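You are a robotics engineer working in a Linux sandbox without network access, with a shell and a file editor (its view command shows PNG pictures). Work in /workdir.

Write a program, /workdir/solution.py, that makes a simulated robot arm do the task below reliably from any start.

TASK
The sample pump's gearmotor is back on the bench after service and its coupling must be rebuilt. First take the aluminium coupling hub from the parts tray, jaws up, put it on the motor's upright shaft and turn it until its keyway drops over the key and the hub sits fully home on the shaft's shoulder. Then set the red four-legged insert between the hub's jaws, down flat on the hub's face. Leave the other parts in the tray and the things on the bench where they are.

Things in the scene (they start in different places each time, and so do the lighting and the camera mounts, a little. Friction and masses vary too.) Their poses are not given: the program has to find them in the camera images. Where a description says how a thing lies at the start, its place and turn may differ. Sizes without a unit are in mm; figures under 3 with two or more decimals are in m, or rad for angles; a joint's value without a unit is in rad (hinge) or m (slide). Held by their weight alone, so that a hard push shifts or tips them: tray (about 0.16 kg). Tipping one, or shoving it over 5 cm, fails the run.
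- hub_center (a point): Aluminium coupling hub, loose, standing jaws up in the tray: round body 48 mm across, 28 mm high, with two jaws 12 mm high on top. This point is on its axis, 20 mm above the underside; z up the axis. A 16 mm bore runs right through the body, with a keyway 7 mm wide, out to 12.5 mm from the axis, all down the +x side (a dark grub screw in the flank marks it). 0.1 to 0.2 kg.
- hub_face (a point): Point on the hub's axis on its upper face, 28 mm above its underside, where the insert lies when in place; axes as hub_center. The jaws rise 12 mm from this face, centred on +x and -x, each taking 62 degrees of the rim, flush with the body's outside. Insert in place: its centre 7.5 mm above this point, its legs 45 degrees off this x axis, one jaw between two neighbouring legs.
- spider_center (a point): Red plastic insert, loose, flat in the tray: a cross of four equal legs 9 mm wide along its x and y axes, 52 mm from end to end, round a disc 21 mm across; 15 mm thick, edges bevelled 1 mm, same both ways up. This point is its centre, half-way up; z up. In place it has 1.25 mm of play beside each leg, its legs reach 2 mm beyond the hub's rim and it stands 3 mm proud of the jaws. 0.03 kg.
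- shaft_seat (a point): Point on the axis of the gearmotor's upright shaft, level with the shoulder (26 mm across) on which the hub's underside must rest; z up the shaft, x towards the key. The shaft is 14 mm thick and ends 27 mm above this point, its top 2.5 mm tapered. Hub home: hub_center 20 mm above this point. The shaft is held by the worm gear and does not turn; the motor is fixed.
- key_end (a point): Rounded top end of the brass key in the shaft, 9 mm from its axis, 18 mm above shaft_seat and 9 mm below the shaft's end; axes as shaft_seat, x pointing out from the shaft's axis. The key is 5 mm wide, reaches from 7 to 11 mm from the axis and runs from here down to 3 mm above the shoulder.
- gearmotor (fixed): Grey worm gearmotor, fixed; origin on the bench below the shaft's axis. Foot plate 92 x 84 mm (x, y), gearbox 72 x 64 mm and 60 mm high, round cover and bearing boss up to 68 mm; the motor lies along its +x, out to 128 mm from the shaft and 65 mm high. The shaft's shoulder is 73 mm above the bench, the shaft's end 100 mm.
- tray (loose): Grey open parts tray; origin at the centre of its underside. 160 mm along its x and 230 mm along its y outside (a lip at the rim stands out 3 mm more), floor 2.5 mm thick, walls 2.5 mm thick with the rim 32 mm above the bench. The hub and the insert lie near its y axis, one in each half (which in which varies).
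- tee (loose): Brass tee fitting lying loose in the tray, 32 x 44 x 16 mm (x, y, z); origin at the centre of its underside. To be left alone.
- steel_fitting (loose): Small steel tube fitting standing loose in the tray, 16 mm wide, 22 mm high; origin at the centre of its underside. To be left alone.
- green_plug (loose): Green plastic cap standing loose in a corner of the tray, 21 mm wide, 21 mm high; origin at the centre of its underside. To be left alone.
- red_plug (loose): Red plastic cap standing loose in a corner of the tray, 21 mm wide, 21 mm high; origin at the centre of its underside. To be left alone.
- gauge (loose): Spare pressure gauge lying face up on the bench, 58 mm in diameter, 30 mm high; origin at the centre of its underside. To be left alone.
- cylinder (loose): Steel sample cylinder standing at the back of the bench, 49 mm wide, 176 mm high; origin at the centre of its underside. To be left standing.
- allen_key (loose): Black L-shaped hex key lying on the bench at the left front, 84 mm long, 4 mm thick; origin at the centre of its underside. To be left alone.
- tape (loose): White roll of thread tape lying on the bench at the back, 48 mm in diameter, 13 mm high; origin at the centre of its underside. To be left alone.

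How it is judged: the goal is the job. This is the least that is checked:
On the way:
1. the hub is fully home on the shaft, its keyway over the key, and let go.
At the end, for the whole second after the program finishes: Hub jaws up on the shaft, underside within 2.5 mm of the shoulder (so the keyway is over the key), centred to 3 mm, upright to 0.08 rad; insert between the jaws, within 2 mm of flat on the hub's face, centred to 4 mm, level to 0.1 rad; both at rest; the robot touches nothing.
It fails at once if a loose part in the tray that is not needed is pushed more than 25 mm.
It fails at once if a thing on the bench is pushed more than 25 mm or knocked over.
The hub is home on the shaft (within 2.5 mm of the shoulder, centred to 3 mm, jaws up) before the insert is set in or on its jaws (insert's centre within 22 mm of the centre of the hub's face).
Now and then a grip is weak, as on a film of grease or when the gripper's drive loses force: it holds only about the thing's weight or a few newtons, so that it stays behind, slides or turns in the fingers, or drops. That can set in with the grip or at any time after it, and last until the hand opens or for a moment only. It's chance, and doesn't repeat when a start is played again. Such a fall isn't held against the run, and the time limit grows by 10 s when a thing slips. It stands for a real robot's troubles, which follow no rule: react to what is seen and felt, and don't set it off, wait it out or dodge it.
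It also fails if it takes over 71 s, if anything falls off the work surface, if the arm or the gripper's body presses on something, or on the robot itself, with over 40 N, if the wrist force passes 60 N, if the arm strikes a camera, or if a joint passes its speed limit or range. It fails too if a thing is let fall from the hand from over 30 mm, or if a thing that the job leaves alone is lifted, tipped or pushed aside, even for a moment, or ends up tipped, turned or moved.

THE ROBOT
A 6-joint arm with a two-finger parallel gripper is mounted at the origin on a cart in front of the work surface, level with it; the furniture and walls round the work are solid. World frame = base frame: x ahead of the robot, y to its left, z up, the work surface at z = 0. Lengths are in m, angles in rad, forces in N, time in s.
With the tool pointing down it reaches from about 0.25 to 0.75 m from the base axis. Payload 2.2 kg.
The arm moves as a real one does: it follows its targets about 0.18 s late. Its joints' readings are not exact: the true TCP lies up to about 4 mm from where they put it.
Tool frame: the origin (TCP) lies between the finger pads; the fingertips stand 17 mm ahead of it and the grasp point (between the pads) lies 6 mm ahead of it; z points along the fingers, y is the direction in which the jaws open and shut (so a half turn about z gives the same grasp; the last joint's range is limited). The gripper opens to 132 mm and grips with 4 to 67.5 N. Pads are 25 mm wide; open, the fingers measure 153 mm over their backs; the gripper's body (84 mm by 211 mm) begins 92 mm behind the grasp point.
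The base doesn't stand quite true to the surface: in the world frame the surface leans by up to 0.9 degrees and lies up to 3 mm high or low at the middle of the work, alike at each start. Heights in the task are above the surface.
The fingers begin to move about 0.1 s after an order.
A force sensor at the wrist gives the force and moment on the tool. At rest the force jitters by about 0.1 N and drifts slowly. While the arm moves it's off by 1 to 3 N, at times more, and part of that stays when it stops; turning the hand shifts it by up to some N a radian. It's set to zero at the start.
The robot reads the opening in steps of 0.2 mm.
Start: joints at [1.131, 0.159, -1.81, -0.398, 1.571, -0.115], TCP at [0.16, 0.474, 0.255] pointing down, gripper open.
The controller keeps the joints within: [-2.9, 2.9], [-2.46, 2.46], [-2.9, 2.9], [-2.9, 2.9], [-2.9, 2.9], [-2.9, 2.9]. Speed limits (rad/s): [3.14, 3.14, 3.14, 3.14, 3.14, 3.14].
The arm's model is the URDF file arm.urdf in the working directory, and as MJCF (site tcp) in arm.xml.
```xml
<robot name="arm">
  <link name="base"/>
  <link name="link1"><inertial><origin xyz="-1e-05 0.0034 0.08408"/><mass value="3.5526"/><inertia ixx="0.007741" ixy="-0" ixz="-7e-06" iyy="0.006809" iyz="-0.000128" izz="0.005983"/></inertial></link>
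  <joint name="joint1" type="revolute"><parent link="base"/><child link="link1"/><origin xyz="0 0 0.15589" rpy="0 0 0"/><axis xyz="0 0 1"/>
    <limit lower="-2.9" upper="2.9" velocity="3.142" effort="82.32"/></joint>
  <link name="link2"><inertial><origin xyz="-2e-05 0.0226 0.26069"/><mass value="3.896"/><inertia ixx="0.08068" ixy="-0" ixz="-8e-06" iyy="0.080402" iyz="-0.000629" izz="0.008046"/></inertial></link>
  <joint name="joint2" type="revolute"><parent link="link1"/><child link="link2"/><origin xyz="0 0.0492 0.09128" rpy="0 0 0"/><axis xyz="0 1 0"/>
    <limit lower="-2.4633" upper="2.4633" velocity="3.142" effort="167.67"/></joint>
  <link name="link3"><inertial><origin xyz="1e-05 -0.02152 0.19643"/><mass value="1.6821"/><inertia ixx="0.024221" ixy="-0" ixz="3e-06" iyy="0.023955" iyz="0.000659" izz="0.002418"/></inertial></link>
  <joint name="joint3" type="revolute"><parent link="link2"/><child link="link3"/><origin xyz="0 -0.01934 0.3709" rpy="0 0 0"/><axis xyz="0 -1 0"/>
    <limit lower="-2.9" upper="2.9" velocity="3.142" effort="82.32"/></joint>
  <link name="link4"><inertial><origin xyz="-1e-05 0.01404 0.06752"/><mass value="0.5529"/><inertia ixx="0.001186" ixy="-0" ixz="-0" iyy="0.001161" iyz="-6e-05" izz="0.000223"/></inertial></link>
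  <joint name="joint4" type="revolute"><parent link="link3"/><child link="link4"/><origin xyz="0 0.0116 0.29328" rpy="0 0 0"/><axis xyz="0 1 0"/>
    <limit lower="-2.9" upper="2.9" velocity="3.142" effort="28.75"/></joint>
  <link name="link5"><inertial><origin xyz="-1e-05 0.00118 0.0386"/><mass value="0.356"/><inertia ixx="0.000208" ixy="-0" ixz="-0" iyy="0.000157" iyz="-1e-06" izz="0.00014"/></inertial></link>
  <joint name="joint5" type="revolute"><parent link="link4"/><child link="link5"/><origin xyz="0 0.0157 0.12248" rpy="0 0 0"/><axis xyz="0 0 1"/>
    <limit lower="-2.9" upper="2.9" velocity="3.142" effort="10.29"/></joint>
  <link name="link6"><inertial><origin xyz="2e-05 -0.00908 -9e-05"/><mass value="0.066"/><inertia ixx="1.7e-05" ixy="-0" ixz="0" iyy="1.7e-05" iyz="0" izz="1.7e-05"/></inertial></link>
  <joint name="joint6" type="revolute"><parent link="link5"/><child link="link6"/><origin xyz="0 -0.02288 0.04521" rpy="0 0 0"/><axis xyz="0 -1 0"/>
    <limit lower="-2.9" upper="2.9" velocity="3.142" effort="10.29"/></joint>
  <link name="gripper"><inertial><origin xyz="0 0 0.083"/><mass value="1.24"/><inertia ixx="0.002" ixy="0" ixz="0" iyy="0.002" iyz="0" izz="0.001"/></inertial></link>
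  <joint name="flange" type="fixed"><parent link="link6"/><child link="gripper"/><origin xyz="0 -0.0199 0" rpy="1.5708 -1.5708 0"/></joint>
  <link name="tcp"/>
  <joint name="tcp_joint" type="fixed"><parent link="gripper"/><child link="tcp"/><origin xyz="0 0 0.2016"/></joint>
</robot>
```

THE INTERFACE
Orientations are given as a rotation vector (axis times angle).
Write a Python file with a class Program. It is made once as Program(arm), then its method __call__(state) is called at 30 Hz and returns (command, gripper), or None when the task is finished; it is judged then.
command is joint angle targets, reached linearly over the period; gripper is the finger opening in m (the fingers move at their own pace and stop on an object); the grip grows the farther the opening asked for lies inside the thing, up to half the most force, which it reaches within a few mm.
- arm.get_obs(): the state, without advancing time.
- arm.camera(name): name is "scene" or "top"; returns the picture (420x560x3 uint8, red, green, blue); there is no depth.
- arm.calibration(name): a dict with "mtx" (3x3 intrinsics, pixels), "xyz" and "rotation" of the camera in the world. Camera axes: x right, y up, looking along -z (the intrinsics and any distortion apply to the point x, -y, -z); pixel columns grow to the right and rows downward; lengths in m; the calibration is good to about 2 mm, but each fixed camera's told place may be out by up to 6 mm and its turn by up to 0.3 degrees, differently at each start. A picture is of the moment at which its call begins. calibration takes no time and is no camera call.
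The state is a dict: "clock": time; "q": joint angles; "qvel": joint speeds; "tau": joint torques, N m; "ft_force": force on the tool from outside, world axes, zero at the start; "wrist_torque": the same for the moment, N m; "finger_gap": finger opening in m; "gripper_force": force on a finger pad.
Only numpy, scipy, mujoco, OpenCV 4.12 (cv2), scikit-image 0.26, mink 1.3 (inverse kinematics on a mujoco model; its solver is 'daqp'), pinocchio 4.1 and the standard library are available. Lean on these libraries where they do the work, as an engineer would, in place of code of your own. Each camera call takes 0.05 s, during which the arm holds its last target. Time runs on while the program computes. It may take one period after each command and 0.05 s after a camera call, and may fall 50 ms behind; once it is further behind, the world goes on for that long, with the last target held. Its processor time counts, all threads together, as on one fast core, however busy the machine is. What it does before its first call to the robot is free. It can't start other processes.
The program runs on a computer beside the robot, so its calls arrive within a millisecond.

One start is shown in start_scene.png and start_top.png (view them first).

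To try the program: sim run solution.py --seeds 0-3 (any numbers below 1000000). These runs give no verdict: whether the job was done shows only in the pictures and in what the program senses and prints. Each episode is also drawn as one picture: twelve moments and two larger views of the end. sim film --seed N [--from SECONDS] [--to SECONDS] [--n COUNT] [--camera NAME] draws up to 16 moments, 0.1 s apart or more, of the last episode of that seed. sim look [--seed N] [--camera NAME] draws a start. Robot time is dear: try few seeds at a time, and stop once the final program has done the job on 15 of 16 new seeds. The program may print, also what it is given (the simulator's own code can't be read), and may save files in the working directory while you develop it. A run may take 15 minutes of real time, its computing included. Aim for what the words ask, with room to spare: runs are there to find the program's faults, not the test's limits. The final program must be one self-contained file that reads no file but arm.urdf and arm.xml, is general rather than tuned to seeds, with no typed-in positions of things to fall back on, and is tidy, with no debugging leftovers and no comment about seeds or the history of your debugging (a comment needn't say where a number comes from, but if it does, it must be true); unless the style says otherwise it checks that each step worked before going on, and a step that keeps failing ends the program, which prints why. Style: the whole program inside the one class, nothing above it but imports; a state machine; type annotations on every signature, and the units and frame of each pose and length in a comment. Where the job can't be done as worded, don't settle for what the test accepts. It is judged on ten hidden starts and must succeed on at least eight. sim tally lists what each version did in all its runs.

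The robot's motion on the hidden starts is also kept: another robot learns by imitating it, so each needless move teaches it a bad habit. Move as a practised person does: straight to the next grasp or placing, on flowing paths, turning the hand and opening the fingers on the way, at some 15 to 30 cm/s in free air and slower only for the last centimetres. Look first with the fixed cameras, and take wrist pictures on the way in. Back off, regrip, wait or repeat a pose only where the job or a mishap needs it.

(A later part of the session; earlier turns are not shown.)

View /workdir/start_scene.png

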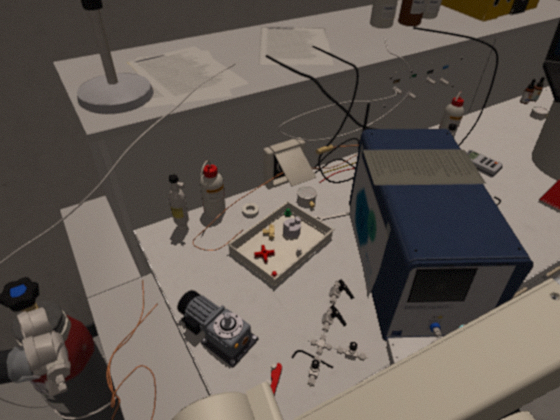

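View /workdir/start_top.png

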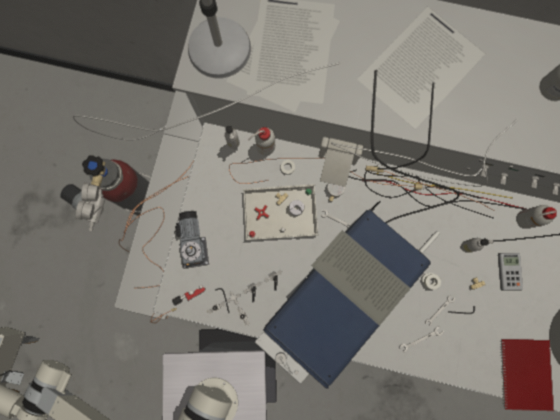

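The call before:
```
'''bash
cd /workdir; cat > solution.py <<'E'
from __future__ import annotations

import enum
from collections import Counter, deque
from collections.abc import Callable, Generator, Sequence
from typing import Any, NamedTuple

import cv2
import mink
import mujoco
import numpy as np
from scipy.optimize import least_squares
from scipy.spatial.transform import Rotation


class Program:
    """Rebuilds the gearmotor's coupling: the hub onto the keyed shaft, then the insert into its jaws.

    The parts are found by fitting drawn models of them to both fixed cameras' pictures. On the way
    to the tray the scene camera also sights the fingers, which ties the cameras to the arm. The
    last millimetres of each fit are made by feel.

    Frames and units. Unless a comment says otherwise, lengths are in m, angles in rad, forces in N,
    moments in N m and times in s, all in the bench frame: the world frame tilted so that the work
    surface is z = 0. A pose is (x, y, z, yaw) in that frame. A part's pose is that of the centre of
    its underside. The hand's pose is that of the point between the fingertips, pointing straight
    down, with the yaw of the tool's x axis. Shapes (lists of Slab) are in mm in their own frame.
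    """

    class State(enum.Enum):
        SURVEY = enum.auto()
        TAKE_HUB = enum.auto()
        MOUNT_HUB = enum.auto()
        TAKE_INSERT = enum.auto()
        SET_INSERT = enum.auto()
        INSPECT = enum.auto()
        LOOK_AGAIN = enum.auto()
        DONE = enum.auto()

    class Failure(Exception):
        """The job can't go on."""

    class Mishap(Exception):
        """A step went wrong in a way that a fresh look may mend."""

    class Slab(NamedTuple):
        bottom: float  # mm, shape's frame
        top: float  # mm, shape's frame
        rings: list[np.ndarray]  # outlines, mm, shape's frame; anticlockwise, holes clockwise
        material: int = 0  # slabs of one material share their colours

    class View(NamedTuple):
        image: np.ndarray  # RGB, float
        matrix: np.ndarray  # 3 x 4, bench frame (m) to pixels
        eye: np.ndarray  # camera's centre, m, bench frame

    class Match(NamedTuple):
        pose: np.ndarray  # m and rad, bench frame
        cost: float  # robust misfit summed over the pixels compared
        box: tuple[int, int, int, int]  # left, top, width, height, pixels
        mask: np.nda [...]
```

View /tmp/a0.png

```text
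0 0.65s 0.76 0.86 0.80 0.83 0.86 0.84 0.79 0.83 0.66 0.88 0.80 0.92 0.47 key,hub [ -43. -151.] grips [-40.   41.6] room [12.5 13.7]
1 0.58s 0.78 0.83 0.76 0.82 0.87 0.85 0.76 0.85 0.67 0.93 0.80 0.89 0.57 key,hub [ 3.  21.3] grips [-50.  -66.7] room [12.2 21.7]
2 0.65s 0.60 0.73 0.63 0.84 0.85 0.83 0.82 0.79 0.48 0.60 0.81 0.85 0.45 key,hub [-72.   91.4] grips [-80.  -80.9] room [18.2 13.4]
3 0.63s 0.77 0.86 0.75 0.85 0.86 0.86 0.80 0.81 0.65 0.85 0.81 0.68 0.48 key,hub [ 17.  -89.2] grips [-5.  71.9] room [13.  11.2]
4 0.60s 0.77 0.86 0.79 0.78 0.84 0.81 0.88 0.77 0.73 0.92 0.80 0.71 0.55 key,hub [-57. -24.] grips [45.  42.6] room [13.3 14.2]
5 0.65s 0.77 0.82 0.80 0.81 0.87 0.83 0.86 0.78 0.65 0.87 0.81 0.90 0.54 key,hub [-66.  168.2] grips [-25.  -42.9] room [12.6  3.7]
6 0.65s 0.74 0.85 0.77 0.74 0.84 0.75 0.88 0.72 0.66 0.87 0.83 0.91 0.53 key,hub [   0.  -124.9] grips [-10.  -95.4] room [15.9 14.4]
7 0.69s 0.79 0.83 0.80 0.79 0.82 0.81 0.81 0.77 0.75 0.91 0.79 0.85 0.49 key,hub [29.  57.4] grips [  5.  -72.1] room [12.5 13. ]
8 0.66s 0.77 0.87 0.79 0.78 0.83 0.80 0.86 0.78 0.73 0.88 0.81 0.56 0.54 key,hub [-8.   2.4] grips [ -15.  -115.1] room [15.4 20.8]
9 0.63s 0.72 0.79 0.74 0.81 0.85 0.83 0.83 0.82 0.67 0.91 0.83 0.88 0.51 key,hub [ 63.  136.7] grips [-25.  -76.5] room [16.  17.2]
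10 0.64s 0.80 0.84 0.79 0.82 0.90 0.85 0.75 0.82 0.65 0.90 0.82 0.52 0.55 key,hub [ 34.  162.5] grips [  25.  -136.7] room [13.9 14.3]
11 0.64s 0.62 0.72 0.64 0.87 0.92 0.88 0.82 0.76 0.36 0.66 0.74 0.79 0.48 key,hub [-66.  146.6] grips [-25.   45.1] room [16.8 10. ]
12 0.65s 0.79 0.83 0.79 0.80 0.84 0.83 0.80 0.79 0.72 0.91 0.78 0.89 0.46 key,hub [-60.   38.4] grips [-20.  -74.4] room [11.7 12.2]
13 0.69s 0.76 0.87 0.78 0.79 0.88 0.84 0.82 0.78 0.63 0.84 0.81 0.90 0.47 key,hub [-72.   25.2] grips [-30.  -49.2] room [11.8 19.7]
14 0.66s 0.77 0.81 0.81 0.85 0.86 0.87 0.76 0.82 0.62 0.84 0.81 0.51 0.49 key,hub [  37.  -150.5] grips [ -70. -154.] room [17.3 14.1]
15 0.64s 0.74 0.83 0.80 0.78 0.85 0.79 0.83 0.74 0.65 0.87 0.78 0.93 0.63 key,hub [ -31.  -167.1] grips [-45.  103.4] room [12.7 20.8]
16 0.67s 0.76 0.81 0.76 0.80 0.85 0.82 0.82 0.83 0.68 0.85 0.82 0.89 0.56 key,hub [  40.  -128.9] grips [-50.  139.6] room [20.8 14.1]
17 0.63s 0.73 0.84 0.76 0.83 0.90 0.84 0.68 0.80 0.66 0.88 0.83 0.89 0.56 key,hub [   2.  -135.4] grips [-70.  -11.2] room [13.6 12.7]
18 0.67s 0.73 0.88 0.77 0.80 0.84 0.80 0.75 0.81 0.64 0.88 0.80 0.82 0.54 key,hub [  -3.  -124.8] grips [-50.  -10.5] room [13.1 13.7]
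19 0.68s 0.81 0.87 0.81 0.77 0.87 0.79 0.79 0.77 0.66 0.92 0.81 0.72 0.58 key,hub [-6.  65.6] grips [  55. -115.] room [13.3 19.6]
```

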